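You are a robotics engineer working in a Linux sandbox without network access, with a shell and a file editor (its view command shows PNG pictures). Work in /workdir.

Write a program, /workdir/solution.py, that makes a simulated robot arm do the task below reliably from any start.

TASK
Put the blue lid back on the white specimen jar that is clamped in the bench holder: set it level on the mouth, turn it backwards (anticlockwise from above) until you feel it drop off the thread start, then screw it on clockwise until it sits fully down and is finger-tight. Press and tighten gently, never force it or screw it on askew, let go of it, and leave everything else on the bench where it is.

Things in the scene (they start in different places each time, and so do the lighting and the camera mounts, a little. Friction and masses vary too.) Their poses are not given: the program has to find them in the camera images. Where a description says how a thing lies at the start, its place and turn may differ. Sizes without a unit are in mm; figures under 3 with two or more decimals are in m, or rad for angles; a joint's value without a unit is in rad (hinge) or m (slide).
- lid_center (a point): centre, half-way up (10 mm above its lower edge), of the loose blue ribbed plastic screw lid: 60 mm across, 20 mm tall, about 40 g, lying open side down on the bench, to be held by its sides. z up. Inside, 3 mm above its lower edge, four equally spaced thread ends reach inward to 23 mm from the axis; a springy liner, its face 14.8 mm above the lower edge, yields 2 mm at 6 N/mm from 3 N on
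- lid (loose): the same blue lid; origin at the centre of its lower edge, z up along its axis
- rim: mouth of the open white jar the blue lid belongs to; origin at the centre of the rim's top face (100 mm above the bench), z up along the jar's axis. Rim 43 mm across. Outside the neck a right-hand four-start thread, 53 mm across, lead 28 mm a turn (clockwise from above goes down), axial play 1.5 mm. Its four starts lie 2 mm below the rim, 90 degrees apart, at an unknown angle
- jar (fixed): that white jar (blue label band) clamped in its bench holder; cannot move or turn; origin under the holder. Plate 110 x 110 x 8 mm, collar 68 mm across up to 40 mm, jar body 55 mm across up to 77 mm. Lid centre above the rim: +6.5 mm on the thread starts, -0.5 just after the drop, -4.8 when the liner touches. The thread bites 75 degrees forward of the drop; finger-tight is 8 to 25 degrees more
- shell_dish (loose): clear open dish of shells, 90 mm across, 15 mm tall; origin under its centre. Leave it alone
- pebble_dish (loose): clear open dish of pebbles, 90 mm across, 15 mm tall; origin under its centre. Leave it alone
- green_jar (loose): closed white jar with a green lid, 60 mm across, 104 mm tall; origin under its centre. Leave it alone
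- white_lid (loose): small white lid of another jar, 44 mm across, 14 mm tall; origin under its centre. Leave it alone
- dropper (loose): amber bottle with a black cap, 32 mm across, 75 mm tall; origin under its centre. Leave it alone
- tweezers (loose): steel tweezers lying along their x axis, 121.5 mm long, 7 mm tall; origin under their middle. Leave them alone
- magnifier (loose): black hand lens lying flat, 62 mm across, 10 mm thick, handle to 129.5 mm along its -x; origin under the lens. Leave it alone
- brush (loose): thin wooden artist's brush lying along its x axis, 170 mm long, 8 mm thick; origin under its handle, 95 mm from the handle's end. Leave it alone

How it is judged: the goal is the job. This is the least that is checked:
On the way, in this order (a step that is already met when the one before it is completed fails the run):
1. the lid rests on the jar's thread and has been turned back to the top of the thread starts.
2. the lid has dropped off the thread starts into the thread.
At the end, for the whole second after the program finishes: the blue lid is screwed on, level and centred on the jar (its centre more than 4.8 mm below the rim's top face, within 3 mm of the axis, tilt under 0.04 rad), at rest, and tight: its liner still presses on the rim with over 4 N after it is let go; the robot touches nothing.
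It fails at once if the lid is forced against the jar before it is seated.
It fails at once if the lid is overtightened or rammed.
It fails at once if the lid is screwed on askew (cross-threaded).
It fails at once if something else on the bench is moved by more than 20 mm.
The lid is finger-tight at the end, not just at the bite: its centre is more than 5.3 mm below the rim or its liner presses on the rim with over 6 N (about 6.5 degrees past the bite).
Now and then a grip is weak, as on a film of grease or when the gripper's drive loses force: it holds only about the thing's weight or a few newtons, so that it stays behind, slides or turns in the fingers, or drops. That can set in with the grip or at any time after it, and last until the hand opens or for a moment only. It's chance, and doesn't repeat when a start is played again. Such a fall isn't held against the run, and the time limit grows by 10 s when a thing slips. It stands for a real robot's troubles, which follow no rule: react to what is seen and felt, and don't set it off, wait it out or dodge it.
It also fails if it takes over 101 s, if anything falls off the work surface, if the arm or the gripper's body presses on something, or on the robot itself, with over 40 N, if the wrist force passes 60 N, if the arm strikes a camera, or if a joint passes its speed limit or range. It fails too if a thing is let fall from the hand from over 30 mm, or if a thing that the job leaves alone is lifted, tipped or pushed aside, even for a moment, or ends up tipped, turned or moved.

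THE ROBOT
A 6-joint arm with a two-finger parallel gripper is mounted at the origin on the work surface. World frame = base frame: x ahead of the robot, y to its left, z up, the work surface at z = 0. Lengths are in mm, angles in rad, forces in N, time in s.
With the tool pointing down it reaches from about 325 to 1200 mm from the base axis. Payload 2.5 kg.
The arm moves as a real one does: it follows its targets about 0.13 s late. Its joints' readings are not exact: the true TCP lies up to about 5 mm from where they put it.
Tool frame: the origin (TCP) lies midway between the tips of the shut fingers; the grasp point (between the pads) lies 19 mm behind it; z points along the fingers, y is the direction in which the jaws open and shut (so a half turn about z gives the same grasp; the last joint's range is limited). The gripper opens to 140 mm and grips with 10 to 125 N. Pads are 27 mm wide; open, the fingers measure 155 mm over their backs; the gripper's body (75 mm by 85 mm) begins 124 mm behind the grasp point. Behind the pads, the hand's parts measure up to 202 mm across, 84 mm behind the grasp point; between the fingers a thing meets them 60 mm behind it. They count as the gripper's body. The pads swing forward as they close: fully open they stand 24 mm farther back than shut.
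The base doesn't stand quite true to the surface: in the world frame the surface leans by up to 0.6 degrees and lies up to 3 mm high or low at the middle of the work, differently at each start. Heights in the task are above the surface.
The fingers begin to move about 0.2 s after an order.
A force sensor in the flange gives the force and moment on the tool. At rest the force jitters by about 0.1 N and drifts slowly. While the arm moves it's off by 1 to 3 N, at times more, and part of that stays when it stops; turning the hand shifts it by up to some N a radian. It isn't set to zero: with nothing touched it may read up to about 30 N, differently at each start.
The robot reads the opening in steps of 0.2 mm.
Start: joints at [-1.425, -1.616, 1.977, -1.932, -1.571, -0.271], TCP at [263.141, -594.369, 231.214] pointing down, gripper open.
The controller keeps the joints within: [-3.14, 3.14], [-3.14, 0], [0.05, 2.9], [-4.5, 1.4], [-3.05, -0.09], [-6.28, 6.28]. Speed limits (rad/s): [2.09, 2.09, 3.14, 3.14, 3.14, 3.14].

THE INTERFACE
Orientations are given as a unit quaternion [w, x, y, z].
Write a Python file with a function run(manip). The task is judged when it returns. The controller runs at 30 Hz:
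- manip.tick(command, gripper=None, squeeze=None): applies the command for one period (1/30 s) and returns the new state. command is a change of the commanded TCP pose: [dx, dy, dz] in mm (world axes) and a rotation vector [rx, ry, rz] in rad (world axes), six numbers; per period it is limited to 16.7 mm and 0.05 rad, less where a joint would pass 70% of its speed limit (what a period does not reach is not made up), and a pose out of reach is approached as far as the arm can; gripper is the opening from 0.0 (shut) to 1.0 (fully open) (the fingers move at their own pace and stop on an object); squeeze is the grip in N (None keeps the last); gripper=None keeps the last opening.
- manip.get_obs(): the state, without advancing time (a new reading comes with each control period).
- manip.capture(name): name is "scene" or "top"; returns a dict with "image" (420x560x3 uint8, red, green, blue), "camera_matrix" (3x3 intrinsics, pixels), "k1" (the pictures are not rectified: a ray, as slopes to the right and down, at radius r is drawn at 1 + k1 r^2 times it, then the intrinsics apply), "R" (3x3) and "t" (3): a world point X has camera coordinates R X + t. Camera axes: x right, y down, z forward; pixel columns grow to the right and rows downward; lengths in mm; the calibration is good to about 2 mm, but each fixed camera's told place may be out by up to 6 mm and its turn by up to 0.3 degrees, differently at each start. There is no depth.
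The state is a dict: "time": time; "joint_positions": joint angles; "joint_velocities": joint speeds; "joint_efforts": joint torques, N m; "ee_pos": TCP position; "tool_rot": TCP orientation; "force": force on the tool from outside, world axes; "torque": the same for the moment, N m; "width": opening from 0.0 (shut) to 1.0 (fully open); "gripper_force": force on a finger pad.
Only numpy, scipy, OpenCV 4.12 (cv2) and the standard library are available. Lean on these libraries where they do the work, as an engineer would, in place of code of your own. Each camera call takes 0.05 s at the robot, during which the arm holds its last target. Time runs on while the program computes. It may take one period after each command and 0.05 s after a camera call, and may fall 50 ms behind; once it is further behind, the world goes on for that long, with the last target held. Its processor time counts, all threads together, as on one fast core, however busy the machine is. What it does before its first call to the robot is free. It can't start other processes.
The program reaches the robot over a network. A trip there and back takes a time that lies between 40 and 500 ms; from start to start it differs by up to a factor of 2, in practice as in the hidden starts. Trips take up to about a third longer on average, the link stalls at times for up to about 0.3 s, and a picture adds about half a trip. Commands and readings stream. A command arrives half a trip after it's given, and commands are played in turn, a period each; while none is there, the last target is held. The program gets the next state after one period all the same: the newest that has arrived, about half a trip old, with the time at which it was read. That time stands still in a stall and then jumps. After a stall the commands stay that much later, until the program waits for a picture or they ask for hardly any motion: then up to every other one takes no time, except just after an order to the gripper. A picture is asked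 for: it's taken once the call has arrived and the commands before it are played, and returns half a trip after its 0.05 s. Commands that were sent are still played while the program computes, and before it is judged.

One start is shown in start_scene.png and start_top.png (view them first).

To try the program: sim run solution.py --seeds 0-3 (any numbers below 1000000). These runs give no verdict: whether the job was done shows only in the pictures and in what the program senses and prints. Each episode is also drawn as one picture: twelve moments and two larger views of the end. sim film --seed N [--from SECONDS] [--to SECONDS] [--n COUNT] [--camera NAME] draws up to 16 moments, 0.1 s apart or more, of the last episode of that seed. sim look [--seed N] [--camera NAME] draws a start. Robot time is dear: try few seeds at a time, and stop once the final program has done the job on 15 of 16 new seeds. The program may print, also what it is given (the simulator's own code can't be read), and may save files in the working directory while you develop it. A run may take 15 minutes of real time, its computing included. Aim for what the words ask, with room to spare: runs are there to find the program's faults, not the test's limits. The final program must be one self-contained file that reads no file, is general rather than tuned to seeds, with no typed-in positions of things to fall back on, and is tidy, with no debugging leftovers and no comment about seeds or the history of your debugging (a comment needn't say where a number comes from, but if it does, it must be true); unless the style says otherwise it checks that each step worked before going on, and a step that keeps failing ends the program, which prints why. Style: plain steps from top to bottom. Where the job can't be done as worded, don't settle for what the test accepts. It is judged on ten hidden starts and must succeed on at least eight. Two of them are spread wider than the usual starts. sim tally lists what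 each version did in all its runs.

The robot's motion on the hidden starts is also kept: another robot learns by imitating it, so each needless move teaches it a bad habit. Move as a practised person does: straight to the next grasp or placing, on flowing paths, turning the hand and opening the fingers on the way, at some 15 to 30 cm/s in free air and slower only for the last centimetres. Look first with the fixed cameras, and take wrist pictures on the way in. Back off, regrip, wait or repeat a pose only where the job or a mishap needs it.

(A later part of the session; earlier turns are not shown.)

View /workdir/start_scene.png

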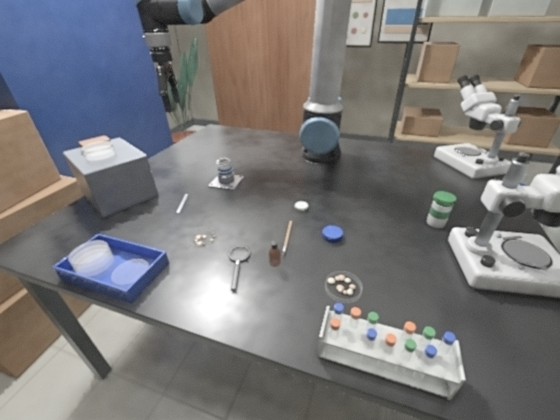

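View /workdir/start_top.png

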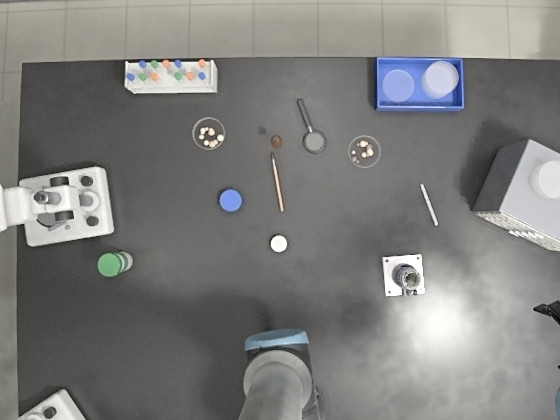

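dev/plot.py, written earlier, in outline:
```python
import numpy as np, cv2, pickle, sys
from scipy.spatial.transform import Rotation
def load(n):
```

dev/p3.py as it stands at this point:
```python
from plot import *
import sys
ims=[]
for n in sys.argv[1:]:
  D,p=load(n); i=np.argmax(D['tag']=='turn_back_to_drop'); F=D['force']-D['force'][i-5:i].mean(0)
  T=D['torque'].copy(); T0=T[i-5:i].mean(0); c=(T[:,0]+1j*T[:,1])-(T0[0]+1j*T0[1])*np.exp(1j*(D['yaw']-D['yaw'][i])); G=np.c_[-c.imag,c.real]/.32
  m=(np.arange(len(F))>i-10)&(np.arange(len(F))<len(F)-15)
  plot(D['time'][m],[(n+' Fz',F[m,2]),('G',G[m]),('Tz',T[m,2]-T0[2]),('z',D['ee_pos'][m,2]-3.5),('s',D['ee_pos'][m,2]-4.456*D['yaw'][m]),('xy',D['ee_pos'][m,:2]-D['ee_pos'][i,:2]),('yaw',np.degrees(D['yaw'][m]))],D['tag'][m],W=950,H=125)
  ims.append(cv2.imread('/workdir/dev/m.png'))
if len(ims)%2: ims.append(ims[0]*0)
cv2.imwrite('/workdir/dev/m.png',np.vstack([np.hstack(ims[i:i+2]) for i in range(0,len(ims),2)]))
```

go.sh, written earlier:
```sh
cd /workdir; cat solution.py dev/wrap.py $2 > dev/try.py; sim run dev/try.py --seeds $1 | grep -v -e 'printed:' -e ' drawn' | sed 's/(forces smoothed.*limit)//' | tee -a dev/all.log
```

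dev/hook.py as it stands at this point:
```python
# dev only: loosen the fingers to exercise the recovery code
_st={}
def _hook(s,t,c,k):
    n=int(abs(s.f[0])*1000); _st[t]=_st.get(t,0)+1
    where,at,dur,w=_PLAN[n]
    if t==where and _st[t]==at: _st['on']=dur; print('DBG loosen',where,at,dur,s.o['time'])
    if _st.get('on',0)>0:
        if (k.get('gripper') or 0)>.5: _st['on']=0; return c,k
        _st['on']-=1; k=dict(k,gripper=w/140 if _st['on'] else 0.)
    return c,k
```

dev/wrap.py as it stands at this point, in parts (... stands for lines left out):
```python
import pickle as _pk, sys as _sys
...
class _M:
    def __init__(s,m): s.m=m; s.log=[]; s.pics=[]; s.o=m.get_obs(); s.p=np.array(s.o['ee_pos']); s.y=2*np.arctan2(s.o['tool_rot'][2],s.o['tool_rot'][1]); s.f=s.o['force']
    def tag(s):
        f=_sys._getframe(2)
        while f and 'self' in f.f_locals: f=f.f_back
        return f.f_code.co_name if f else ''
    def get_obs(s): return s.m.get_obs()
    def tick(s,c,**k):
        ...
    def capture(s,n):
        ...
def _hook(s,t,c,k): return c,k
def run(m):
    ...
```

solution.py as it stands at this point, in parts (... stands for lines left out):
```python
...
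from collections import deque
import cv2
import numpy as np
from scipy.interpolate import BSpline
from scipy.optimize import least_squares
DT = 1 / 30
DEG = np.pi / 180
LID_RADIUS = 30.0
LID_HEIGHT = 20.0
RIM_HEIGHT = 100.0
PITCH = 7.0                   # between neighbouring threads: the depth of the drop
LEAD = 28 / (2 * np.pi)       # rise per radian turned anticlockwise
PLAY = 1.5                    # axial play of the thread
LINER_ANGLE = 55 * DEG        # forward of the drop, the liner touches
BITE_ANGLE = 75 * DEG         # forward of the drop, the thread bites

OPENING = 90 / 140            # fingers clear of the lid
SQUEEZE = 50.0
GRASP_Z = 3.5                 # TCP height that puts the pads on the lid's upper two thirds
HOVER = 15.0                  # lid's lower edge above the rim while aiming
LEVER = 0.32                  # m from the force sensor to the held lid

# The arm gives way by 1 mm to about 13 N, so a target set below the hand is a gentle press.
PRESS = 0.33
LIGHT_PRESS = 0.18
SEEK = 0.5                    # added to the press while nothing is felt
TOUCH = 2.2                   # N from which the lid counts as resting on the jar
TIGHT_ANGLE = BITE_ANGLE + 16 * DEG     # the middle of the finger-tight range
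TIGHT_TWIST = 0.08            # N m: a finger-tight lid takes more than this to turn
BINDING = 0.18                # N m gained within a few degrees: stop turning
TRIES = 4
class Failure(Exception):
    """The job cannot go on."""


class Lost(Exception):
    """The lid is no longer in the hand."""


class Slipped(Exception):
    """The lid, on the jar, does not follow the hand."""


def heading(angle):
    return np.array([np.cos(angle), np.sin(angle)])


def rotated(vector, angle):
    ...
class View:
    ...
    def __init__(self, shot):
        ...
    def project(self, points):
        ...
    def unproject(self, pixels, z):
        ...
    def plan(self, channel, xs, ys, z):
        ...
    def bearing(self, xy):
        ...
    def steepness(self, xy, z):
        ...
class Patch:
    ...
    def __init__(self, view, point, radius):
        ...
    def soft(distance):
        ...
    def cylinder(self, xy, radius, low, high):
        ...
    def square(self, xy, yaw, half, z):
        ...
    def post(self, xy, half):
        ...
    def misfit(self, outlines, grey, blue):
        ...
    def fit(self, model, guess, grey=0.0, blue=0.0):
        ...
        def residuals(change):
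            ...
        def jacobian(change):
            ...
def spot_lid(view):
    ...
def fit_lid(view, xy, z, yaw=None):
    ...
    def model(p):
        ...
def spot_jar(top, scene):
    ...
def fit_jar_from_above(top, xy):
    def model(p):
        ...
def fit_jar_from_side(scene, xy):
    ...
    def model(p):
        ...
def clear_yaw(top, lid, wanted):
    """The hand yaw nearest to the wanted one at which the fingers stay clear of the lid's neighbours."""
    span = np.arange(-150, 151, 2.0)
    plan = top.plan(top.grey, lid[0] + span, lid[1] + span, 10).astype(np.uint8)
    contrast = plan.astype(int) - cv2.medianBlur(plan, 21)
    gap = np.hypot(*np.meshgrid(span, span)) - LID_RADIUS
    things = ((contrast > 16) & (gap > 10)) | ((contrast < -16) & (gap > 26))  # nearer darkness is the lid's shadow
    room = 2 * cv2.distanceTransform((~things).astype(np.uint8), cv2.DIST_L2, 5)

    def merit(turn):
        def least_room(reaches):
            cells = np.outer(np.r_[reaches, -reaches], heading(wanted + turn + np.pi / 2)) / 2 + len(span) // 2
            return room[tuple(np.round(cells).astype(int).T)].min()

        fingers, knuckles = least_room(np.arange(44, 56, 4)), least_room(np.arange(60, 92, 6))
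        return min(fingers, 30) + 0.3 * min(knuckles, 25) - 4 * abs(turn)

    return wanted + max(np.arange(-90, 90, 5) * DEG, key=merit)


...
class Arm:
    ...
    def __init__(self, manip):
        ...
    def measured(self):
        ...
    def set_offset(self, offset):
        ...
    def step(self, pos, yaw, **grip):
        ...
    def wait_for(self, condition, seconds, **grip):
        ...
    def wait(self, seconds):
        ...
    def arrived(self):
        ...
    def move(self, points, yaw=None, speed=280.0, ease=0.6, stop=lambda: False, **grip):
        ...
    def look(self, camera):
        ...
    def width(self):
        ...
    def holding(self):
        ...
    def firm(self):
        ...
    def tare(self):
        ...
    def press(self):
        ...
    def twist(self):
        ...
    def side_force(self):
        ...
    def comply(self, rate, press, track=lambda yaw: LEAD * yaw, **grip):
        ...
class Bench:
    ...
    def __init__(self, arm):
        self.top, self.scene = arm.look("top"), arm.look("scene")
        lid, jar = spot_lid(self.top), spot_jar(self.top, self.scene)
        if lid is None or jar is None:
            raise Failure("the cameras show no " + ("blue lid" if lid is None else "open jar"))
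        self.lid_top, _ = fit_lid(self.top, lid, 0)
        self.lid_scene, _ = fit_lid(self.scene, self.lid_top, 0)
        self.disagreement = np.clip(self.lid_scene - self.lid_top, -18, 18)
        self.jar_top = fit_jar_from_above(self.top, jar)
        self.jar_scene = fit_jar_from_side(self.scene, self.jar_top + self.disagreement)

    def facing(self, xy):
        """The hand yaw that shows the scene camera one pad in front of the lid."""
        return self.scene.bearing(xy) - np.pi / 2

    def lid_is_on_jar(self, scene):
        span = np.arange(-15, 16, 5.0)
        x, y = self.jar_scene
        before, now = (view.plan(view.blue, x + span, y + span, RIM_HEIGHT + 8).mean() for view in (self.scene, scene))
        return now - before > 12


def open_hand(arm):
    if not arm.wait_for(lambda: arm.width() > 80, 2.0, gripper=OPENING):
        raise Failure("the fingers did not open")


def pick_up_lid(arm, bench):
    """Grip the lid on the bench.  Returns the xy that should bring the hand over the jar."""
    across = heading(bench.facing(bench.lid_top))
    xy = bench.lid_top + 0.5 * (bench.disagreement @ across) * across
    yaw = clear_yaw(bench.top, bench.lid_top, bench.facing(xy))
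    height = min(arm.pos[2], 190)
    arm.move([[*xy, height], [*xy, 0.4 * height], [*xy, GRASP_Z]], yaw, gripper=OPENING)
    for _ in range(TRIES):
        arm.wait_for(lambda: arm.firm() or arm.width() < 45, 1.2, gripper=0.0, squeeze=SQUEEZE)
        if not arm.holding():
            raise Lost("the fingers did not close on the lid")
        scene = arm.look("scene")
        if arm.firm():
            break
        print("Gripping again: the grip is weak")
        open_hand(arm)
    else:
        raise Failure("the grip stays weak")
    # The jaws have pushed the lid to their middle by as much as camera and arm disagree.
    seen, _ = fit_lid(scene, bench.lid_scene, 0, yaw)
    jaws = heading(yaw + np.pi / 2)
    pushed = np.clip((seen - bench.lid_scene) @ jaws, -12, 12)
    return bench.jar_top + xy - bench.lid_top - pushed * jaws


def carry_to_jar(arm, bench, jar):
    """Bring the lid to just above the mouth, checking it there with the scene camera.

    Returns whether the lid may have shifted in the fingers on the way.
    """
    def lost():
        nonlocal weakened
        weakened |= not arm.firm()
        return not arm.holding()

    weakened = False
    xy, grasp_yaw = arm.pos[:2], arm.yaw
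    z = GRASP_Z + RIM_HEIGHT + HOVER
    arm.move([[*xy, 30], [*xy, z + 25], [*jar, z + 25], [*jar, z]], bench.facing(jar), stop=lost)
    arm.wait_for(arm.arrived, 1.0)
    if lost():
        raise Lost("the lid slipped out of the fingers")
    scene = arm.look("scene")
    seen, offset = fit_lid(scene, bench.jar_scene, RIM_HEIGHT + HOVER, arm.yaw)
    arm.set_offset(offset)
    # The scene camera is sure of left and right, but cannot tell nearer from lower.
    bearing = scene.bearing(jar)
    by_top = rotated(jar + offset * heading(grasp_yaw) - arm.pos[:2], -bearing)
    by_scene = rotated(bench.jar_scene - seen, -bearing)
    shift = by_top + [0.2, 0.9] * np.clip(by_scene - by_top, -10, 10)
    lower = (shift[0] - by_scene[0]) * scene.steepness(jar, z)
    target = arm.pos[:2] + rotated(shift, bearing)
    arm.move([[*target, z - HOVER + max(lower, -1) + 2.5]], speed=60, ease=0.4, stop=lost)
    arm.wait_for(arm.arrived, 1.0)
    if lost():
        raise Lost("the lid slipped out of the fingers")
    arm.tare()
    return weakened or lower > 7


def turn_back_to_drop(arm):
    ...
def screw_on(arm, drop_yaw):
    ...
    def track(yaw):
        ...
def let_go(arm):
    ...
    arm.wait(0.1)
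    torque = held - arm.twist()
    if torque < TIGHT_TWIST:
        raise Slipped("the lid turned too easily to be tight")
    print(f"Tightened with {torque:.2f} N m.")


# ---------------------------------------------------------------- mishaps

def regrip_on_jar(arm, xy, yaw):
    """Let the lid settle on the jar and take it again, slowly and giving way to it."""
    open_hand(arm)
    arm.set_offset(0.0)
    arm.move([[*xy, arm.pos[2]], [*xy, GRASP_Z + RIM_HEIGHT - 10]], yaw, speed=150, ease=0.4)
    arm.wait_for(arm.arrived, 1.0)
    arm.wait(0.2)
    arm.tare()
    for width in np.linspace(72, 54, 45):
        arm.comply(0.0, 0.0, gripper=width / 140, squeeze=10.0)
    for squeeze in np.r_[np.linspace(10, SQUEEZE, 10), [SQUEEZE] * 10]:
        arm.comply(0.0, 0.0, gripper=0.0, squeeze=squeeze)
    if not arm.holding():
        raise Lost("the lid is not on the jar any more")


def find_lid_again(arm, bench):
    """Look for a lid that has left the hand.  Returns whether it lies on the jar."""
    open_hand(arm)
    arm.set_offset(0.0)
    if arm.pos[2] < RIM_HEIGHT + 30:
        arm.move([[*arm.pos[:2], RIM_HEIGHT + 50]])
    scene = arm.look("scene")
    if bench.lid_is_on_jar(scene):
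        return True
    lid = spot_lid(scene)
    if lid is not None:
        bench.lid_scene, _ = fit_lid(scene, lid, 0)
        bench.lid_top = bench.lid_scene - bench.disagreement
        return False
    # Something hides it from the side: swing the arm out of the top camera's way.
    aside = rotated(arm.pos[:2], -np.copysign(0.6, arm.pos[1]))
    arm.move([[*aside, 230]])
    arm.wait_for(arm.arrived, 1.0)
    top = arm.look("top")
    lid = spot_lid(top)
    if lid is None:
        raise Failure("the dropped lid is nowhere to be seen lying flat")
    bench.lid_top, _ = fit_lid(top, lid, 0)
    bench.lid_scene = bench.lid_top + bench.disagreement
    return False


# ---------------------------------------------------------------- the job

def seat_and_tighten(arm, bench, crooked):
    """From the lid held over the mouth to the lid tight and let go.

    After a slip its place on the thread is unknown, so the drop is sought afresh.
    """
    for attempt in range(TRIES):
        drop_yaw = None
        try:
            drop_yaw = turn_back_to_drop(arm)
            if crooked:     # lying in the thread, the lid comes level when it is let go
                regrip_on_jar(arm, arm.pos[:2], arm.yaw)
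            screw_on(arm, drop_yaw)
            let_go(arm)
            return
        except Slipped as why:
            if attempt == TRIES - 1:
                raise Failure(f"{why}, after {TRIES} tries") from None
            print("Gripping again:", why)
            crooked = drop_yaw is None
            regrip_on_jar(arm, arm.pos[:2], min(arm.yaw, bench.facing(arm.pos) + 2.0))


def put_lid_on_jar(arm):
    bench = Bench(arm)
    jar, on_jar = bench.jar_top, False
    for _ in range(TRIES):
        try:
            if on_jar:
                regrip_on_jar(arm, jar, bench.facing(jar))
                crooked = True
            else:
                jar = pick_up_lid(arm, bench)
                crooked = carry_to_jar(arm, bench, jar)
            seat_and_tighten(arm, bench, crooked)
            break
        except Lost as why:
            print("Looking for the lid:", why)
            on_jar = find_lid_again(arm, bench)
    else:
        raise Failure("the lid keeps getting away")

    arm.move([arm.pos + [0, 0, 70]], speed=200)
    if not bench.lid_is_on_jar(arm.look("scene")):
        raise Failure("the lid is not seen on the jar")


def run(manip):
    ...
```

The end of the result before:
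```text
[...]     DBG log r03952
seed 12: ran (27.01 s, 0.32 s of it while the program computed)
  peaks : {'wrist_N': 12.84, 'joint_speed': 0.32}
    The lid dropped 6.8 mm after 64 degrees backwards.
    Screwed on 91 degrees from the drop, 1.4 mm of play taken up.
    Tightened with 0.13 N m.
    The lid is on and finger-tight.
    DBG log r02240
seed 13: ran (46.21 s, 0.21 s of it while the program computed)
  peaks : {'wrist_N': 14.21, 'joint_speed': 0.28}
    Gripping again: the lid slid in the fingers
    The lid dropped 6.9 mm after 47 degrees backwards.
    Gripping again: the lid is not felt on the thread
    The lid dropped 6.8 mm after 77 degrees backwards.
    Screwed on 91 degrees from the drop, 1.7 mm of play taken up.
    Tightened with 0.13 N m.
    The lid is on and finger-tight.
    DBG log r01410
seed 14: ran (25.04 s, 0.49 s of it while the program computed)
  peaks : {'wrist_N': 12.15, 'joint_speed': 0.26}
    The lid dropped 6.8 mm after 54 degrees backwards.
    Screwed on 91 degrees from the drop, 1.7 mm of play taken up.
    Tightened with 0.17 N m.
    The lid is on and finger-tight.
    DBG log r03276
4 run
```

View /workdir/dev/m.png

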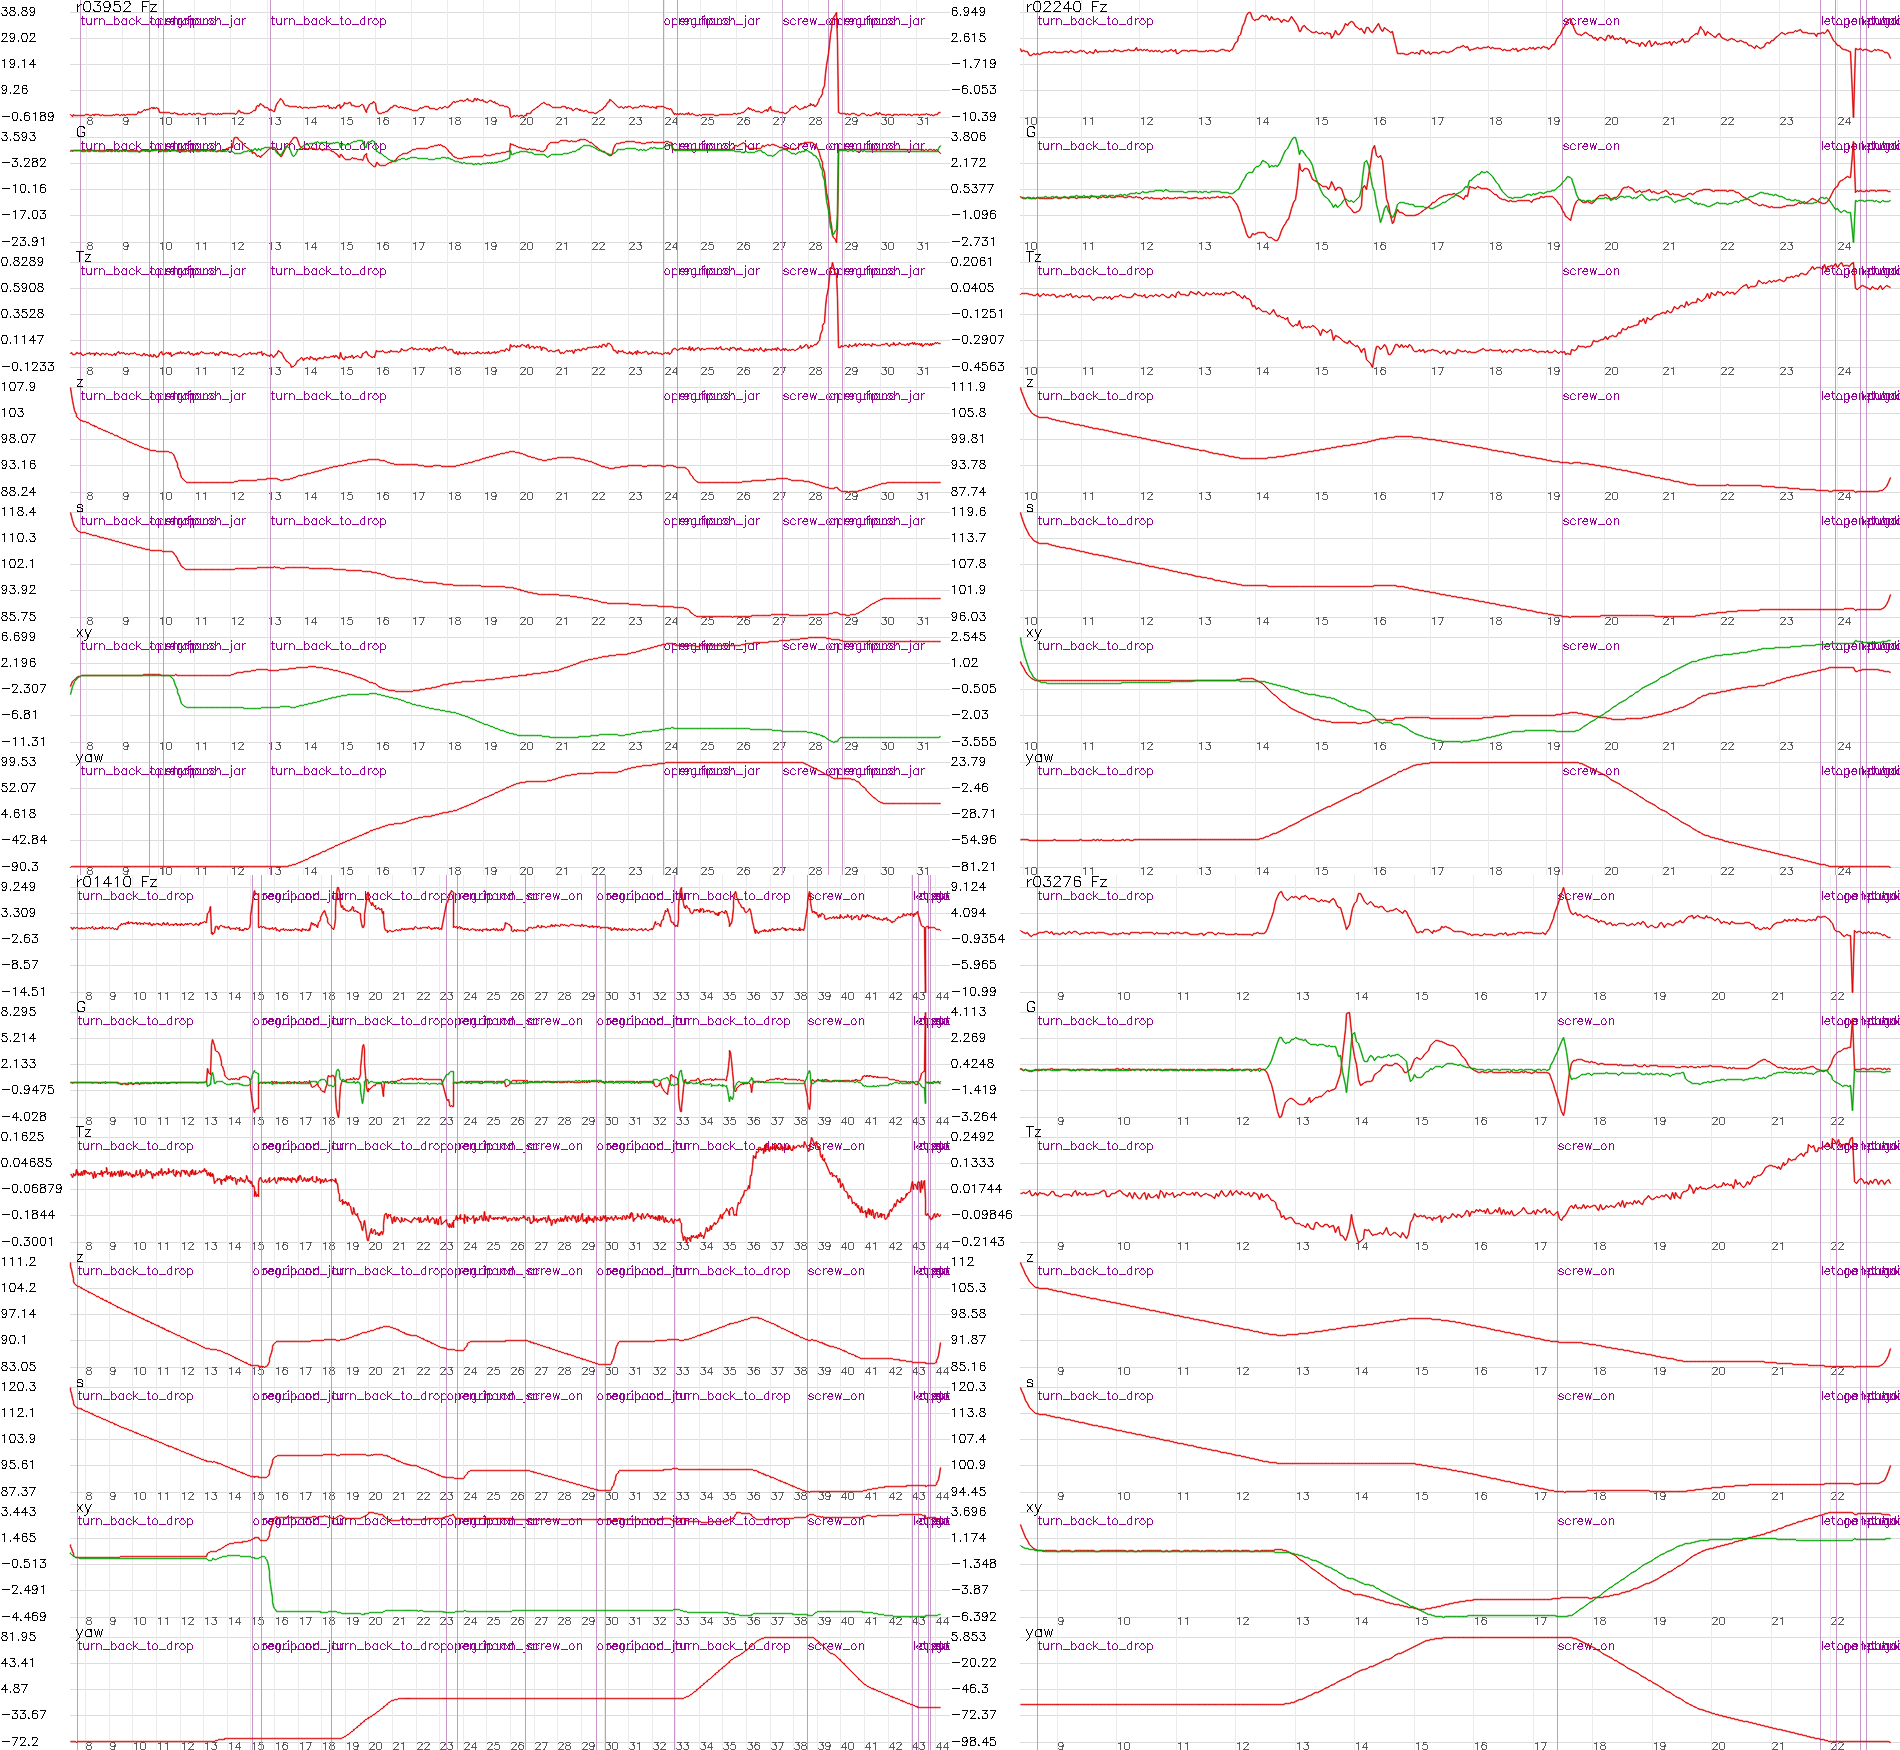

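```bash
cd /workdir; sim film --seed 11 --from 8.5 --to 32 --n 16 --camera scene; cd dev; python3 -c "
from plot import *
D,p=load('r03952'); m=(D['time']>3)&(D['time']<28.2)
D={k:v[m] for k,v in D.items()}; i=np.argmax(D['tag']=='turn_back_to_drop')
m=np.arange(len(D['tag']))>i-90; F0=D['force'][i]; T0=D['torque'][i]
D={k:v[m] for k,v in D.items()}; T=D['torque']-T0
plot(D['time'],[('Fz',np.clip(D['force']-F0,-9,9)[:,2]),('G',np.c_[-T[:,1],T[:,0]]/.32),('z',np.clip(D['ee_pos'][:,2],0,110)),('xy',np.clip(D['ee_pos'][:,:2]-D['ee_pos'][100,:2],-12,12)),('yaw',np.degrees(D['yaw'])),('w',np.clip(D['width']*140,0,66)),('gf',D['gripper_force'])],D['tag'])
"
```

View /workdir/dev/m.png

```text
picture: /workdir/pics/part_0_11.png
```

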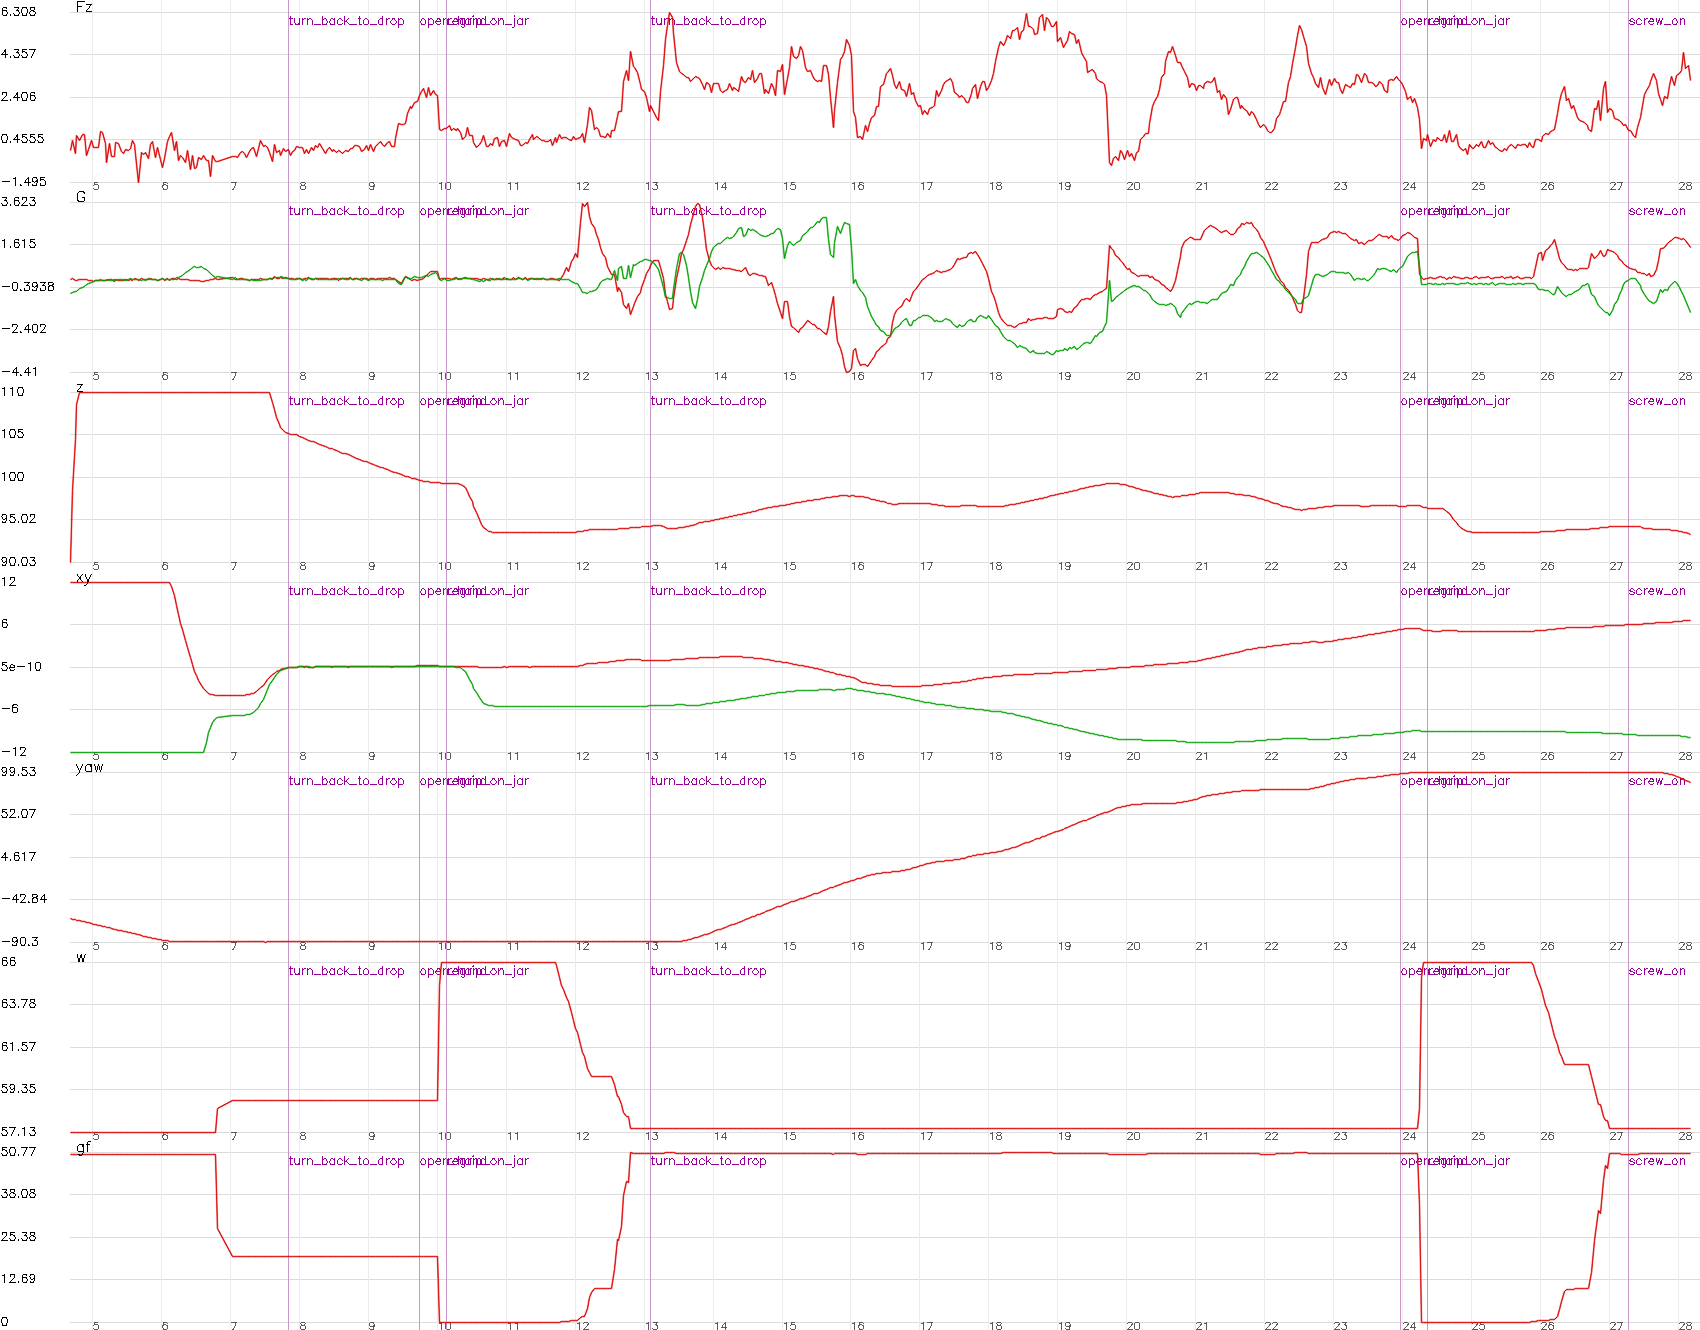

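View /workdir/pics/part_0_11.png

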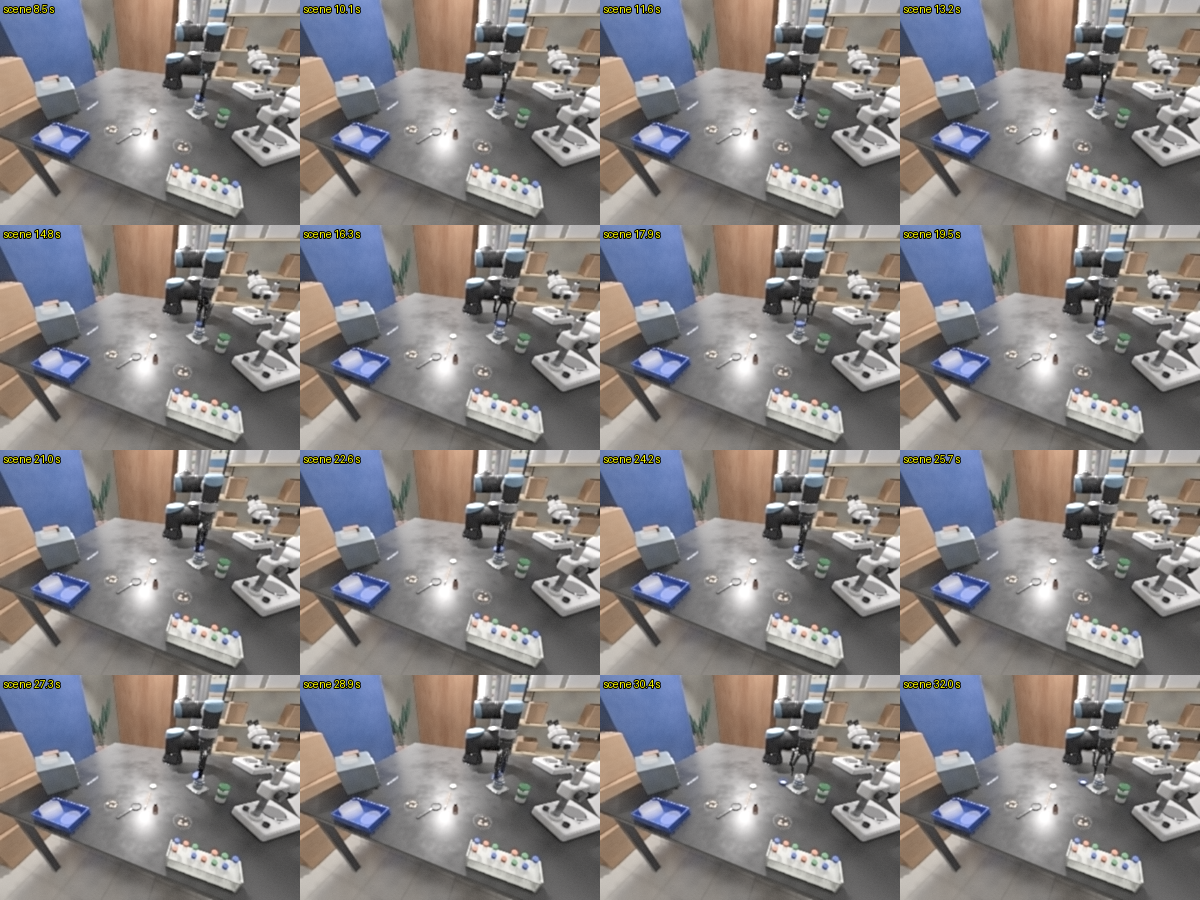

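```bash
cd /workdir; python3 - <<'E'
s=open('solution.py').read()
def rep(a,b):
    global s
    assert s.count(a)==1,a
    s=s.replace(a,b)
def between(a,b,new):
    global s
    i=s.index(a); j=s.index(b,i) if b else len(s); s=s[:i]+new+s[j:]
rep('''class Slipped(Exception):
    """The lid, on the jar, does not follow the hand."""
''','''class Askew(Exception):
    """The lid is not in the thread and may no longer be level in the hand."""


class Slipped(Exception):
    """The lid is in the thread but does not follow the hand."""
''')
rep("room = 2 * cv2.distanceTransform((~things).astype(np.uint8), cv2.DIST_L2, 5)","room = 2 * np.minimum(cv2.distanceTransform((~things).astype(np.uint8), cv2.DIST_L2, 5), 50)")
rep('''HOVER = 15.0 ''','''RIM_Z = GRASP_Z + RIM_HEIGHT  # TCP height at which the held lid's lower edge is level with the rim
HOVER = 15.0 ''')
rep('''    def lid_is_on_jar(self, scene):
        span = np.arange(-15, 16, 5.0)
        x, y = self.jar_scene
        before, now = (view.plan(view.blue, x + span, y + span, RIM_HEIGHT + 8).mean() for view in (self.scene, scene))
''','''    def grasp(self):
        """The hand's xy and yaw for gripping the lid on the bench."""
        across = heading(self.facing(self.lid_top))
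        xy = self.lid_top + 0.5 * (self.disagreement @ across) * across
        return xy, clear_yaw(self.top, self.lid_top, self.facing(xy))

    def lid_is_on_jar(self, scene):
        xs, ys = self.jar_scene[:, None] + np.arange(-15, 16, 5.0)
        before, now = (view.plan(view.blue, xs, ys, RIM_HEIGHT + 8).mean() for view in (self.scene, scene))
''')
between("    across = heading(bench.facing(bench.lid_top))","    for _ in range(TRIES):",'''    xy, yaw = bench.grasp()
    above = min(arm.pos[2], 190) - GRASP_Z
    arm.move([[*xy, GRASP_Z + share * above] for share in (1, 0.4, 0)], yaw, gripper=OPENING)
''')
between("def carry_to_jar","    scene = arm.look",'''def carry(arm, points, yaw=None, **pace):
    arm.move(points, yaw, stop=lambda: not arm.holding(), **pace)
    arm.wait_for(arm.arrived, 1.0)
    if not arm.holding():
        raise Lost("the lid slipped out of the fingers")


def bring_over_mouth(arm, bench, jar):
    """Carry the lid to the jar, correct its place there with the scene camera and lower it to just above the rim."""
    xy, grasp_yaw, z = arm.pos[:2], arm.yaw, RIM_Z + HOVER
    carry(arm, [[*xy, 30], [*xy, z + 25], [*jar, z + 25], [*jar, z]], bench.facing(jar))
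''')
between("    arm.move([[*target, z - HOVER","def open_hand" if False else "# ---------------------------------------------------------------- mishaps",'''    carry(arm, [[*target, RIM_Z + max(lower, -1) + 2.5]], speed=60, ease=0.4)
    arm.tare()


def turn_back_to_drop(arm):
    """Set the lid on the thread and turn it back until it drops.  Returns the yaw of the drop.

    Only a steady climb followed at once by a fall of one pitch counts: a lid
    that finds its way into the mouth falls too, and a tilted one wobbles.
    """
    start_yaw, floor, deadline = arm.yaw, arm.pos[2] - 20, arm.state["time"] + 30
    yaws, heights = [], []      # while the lid rests on the jar
    crest_level = crest_yaw = None
    rate = 0.0
    while arm.yaw - start_yaw < 220 * DEG and arm.state["time"] < deadline:
        pos, yaw = arm.measured()
        level = pos[2] - LEAD * yaw     # constant while the lid rides on one thread
        if not arm.holding():
            raise Lost("the lid slipped out of the fingers")
        if crest_yaw is None:
            if pos[2] < floor or not arm.firm():
                raise Askew("the grip gave way before the lid was in the thread")
        elif crest_level - level > PITCH + 1.2 or not arm.firm():
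            raise Slipped("the grip gave way")
        elif yaw - crest_yaw > 45 * DEG:
            raise Askew("the lid wobbles on the thread")
        resting = arm.press() > TOUCH
        if resting:
            yaws.append(yaw)
            heights.append(pos[2])
            floor = max(floor, pos[2] - 13)
            climbed = pos[2] - np.interp(yaw - 20 * DEG, yaws, heights)
            if yaw - yaws[0] > 20 * DEG and climbed > 0.8 * LEAD * 20 * DEG:
                crest_level, crest_yaw = level, yaw
            elif crest_yaw is not None and crest_level - level > PITCH - 0.8:
                print(f"Dropped {crest_level - level:.1f} mm after {(crest_yaw - start_yaw) / DEG:.0f} degrees back.")
                return crest_yaw
        # Turning shifts the sensor's zero: a reading above what the hand presses with is put down to that.
        arm.zero_press += np.clip(arm.press() - 5.0, 0, 3.0 * rate * DT)
        rate += 0.15 * (30 * DEG * resting - rate)
        arm.comply(rate, PRESS + SEEK * np.clip(TOUCH + 0.5 - arm.press(), 0, 1))
    raise Askew("the lid does not drop into the thread")


def screw_on(arm, drop_yaw):
    """Turn the lid down until its angle and its depth are those of a finger-tight lid.

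    It rides down the lower flank, rests on its liner while the play is taken
    up, and is then drawn down by the upper flank.  Returns the last twist felt.
    """
    def track(yaw):
        return LEAD * (yaw + np.clip(drop_yaw - yaw, LINER_ANGLE, BITE_ANGLE))

    def level():
        pos, yaw = arm.measured()
        return pos[2] - LEAD * yaw

    lower_flank = level()
    angles, twists = [], []
    rate = 0.0
    while True:
        angle = drop_yaw - arm.yaw
        angles.append(angle)
        twists.append(arm.twist())
        binding = twists[-1] - np.interp(angle - 6 * DEG, angles, twists) > BINDING
        lifted = level() - lower_flank
        # A lid that stays higher than the play and the give of the grip allow lags behind the hand.
        lag = max(lifted - PLAY - 0.45, 0) / LEAD
        if angle - lag > TIGHT_ANGLE or (binding and angle > BITE_ANGLE):
            break
        if binding or not arm.firm() or not -0.7 < lifted < (0.8 if angle < LINER_ANGLE - 10 * DEG else 2 * PLAY):
            raise Slipped("the lid does not go down the thread with the hand")
        # Slowly while the thread ends pass under the starts, and again from the liner on.
        speed = 35 * DEG if 10 * DEG < angle < LINER_ANGLE else 15 * DEG
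        rate += 0.2 * (-speed - rate)
        arm.comply(rate, LIGHT_PRESS, track)

    twist = arm.twist()
    for _ in range(round(1.5 / DT)):
        arm.comply(0.0, LIGHT_PRESS, track)
        twist = max(twist, arm.twist())
        if arm.measured()[1] - arm.yaw < 0.3 * DEG:
            break
    if level() - lower_flank < PLAY - 0.3:
        raise Slipped("the thread has not bitten")
    print(f"Screwed on {angle / DEG:.0f} degrees from the drop, {level() - lower_flank:.1f} mm of play taken up.")
    return twist


def let_go(arm, twist):
    """Open the hand.  The torque that vanishes as it does shows that the lid is tight."""
    open_hand(arm)
    arm.wait(0.1)
    torque = twist - arm.twist()
    if torque < TIGHT_TWIST:
        raise Slipped("the lid turned too easily to be tight")
    print(f"Tightened with {torque:.2f} N m.")


''')
between("def regrip_on_jar","def find_lid_again",'''def regrip_on_jar(arm, xy, z, yaw):
    """Let the lid settle on the jar and take it again, slowly and giving way to it."""
    open_hand(arm)
    arm.set_offset(0.0)
    arm.move([[*xy, arm.pos[2]], [*xy, z]], yaw, speed=150, ease=0.4)
    arm.wait_for(arm.arrived, 1.0)
    arm.wait(0.2)
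    arm.tare()
    for width in np.r_[np.linspace(72, 56, 40), [56] * 16]:
        arm.comply(0.0, 0.0, gripper=width / 140, squeeze=10.0)
    if arm.width() < 58:
        raise Lost("the fingers find no lid on the jar")
    for squeeze in np.r_[np.linspace(10, SQUEEZE, 8), [SQUEEZE] * 30]:
        arm.comply(0.0, 0.0, gripper=0.0, squeeze=squeeze)
        if arm.state["gripper_force"] > 0.9 * SQUEEZE:
            break


def put_back_on_bench(arm, bench):
    """Take the lid off the jar and set it down where it lay, so that it can be gripped level again."""
    clear = min(arm.pos[2] + 13, RIM_Z + 10)
    for _ in range(round(12 / DT)):
        if arm.measured()[0][2] > clear or not arm.holding():
            break
        caught = arm.press() < -TOUCH - 1
        arm.comply(20 * DEG * caught, -PRESS if caught else -1.0)
    else:
        raise Failure("the lid is stuck on the jar")
    arm.set_offset(0.0)
    (xy, yaw), z = bench.grasp(), RIM_Z + HOVER + 30
    carry(arm, [[*arm.pos[:2], z], [*xy, z], [*xy, 50], [*xy, GRASP_Z + 16]], yaw, speed=200)
    arm.tare()
    for _ in range(round(6 / DT)):
        if arm.press() > TOUCH or arm.measured()[0][2] < GRASP_Z - 3:
            break
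        arm.comply(0.0, 2.0)
    arm.comply(0.0, 0.0)
    open_hand(arm)


''')
between("def seat_and_tighten","def run",'''def seat_and_tighten(arm, bench):
    """From the lid held over the mouth to the lid tight and let go.

    After a slip its place on the thread is unknown, so the drop is sought afresh.
    """
    for attempt in range(TRIES):
        if attempt:
            regrip_on_jar(arm, arm.pos[:2], RIM_Z - 10, min(arm.yaw, bench.facing(arm.pos) + 2.0))
        try:
            drop_yaw = turn_back_to_drop(arm)
            twist = screw_on(arm, drop_yaw)
            let_go(arm, twist)
            return
        except Slipped as why:
            print("Mishap:", why)
    raise Failure("the lid will not come tight")


def put_lid_on_jar(arm):
    bench = Bench(arm)
    jar, mishap = bench.jar_top, None
    for _ in range(TRIES):
        try:
            if isinstance(mishap, Askew):
                put_back_on_bench(arm, bench)
            elif isinstance(mishap, Lost) and find_lid_again(arm, bench):
                regrip_on_jar(arm, jar, RIM_Z - 5, bench.facing(jar))
                put_back_on_bench(arm, bench)
            jar = pick_up_lid(arm, bench)
            bring_over_mouth(arm, bench, jar)
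            seat_and_tighten(arm, bench)
            break
        except (Lost, Askew) as why:
            print("Mishap:", why)
            mishap = why
    else:
        raise Failure("the lid cannot be got into the thread")

    arm.move([arm.pos + [0, 0, 70]], speed=200)
    if not bench.lid_is_on_jar(arm.look("scene")):
        raise Failure("the lid is not seen on the jar")


''')
rep('print("Gripping again: the grip is weak")','print("Mishap: the grip is weak")')
rep('''    scene = arm.look("scene")
    seen, offset''','''    scene = arm.look("scene")
    if not arm.firm():
        raise Askew("the grip is too weak to screw with")
    seen, offset''')
open('solution.py','w').write(s)
E
sed -i "s/'self' in f.f_locals/('self' in f.f_locals or f.f_code.co_name=='carry')/" dev/wrap.py
cat > dev/hook.py <<'E'
# dev only: loosen the fingers to exercise the recovery code
_st={}
def _hook(s,t,c,k):
    n=int(abs(s.f[0])*1000); _st[t]=_st.get(t,0)+1
    where,at,dur,w,sq=_PLAN[n]
    if t==where and _st[t]==at: _st['on']=dur; print('DBG loosen',where,at,dur,s.o['time'])
    if _st.get('on',0)>0:
        if (k.get('gripper') or 0)>.5: _st['on']=0; return c,k
        _st['on']-=1; k=dict(k,gripper=w/140 if _st['on'] else 0.,squeeze=sq if _st['on'] else 50)
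    return c,k
E
(cat dev/hook.py; echo "_PLAN={3952:('turn_back_to_drop',58,9999,0,12),2240:('turn_back_to_drop',20,9999,61.5,50),1410:('screw_on',105,9999,61,50)}") > dev/h1.py
bash dev/go.sh 11-13 dev/h1.py | tee dev/last; cd dev; python3 p3.py $(grep 'DBG log' last | awk '{print $3}')
```

View /workdir/dev/m.png

```text
seed 11: ran (44.47 s, 0.25 s of it while the program computed)
  peaks : {'wrist_N': 17.97, 'joint_speed': 0.34}
    DBG loosen turn_back_to_drop 58 9999 9.6667
    Mishap: the grip gave way before the lid was in the thread
    Dropped 6.8 mm after 83 degrees back.
    Screwed on 91 degrees from the drop, 1.6 mm of play taken up.
    Tightened with 0.15 N m.
    The lid is on and finger-tight.
    DBG log r03952
seed 12: ran (67.11 s, 0.32 s of it while the program computed)
  peaks : {'wrist_N': 16.47, 'joint_speed': 0.32}
    DBG loosen turn_back_to_drop 20 9999 10.825
    Mishap: the grip gave way before the lid was in the thread
    Mishap: the fingers did not close on the lid
    Dropped 6.7 mm after 69 degrees back.
    Screwed on 91 degrees from the drop, 1.6 mm of play taken up.
    Tightened with 0.12 N m.
    The lid is on and finger-tight.
    DBG log r02240
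seed 13: ran (41.81 s, 0.27 s of it while the program computed)
  peaks : {'wrist_N': 14.21, 'joint_speed': 0.28}
    Dropped 6.9 mm after 56 degrees back.
    DBG loosen screw_on 105 9999 19.4667
    Mishap: the lid does not go down the thread with the hand
    Dropped 6.8 mm after 156 degrees back.
    Screwed on 91 degrees from the drop, 1.7 mm of play taken up.
    Tightened with 0.13 N m.
    The lid is on and finger-tight.
    DBG log r01410
3 run
```

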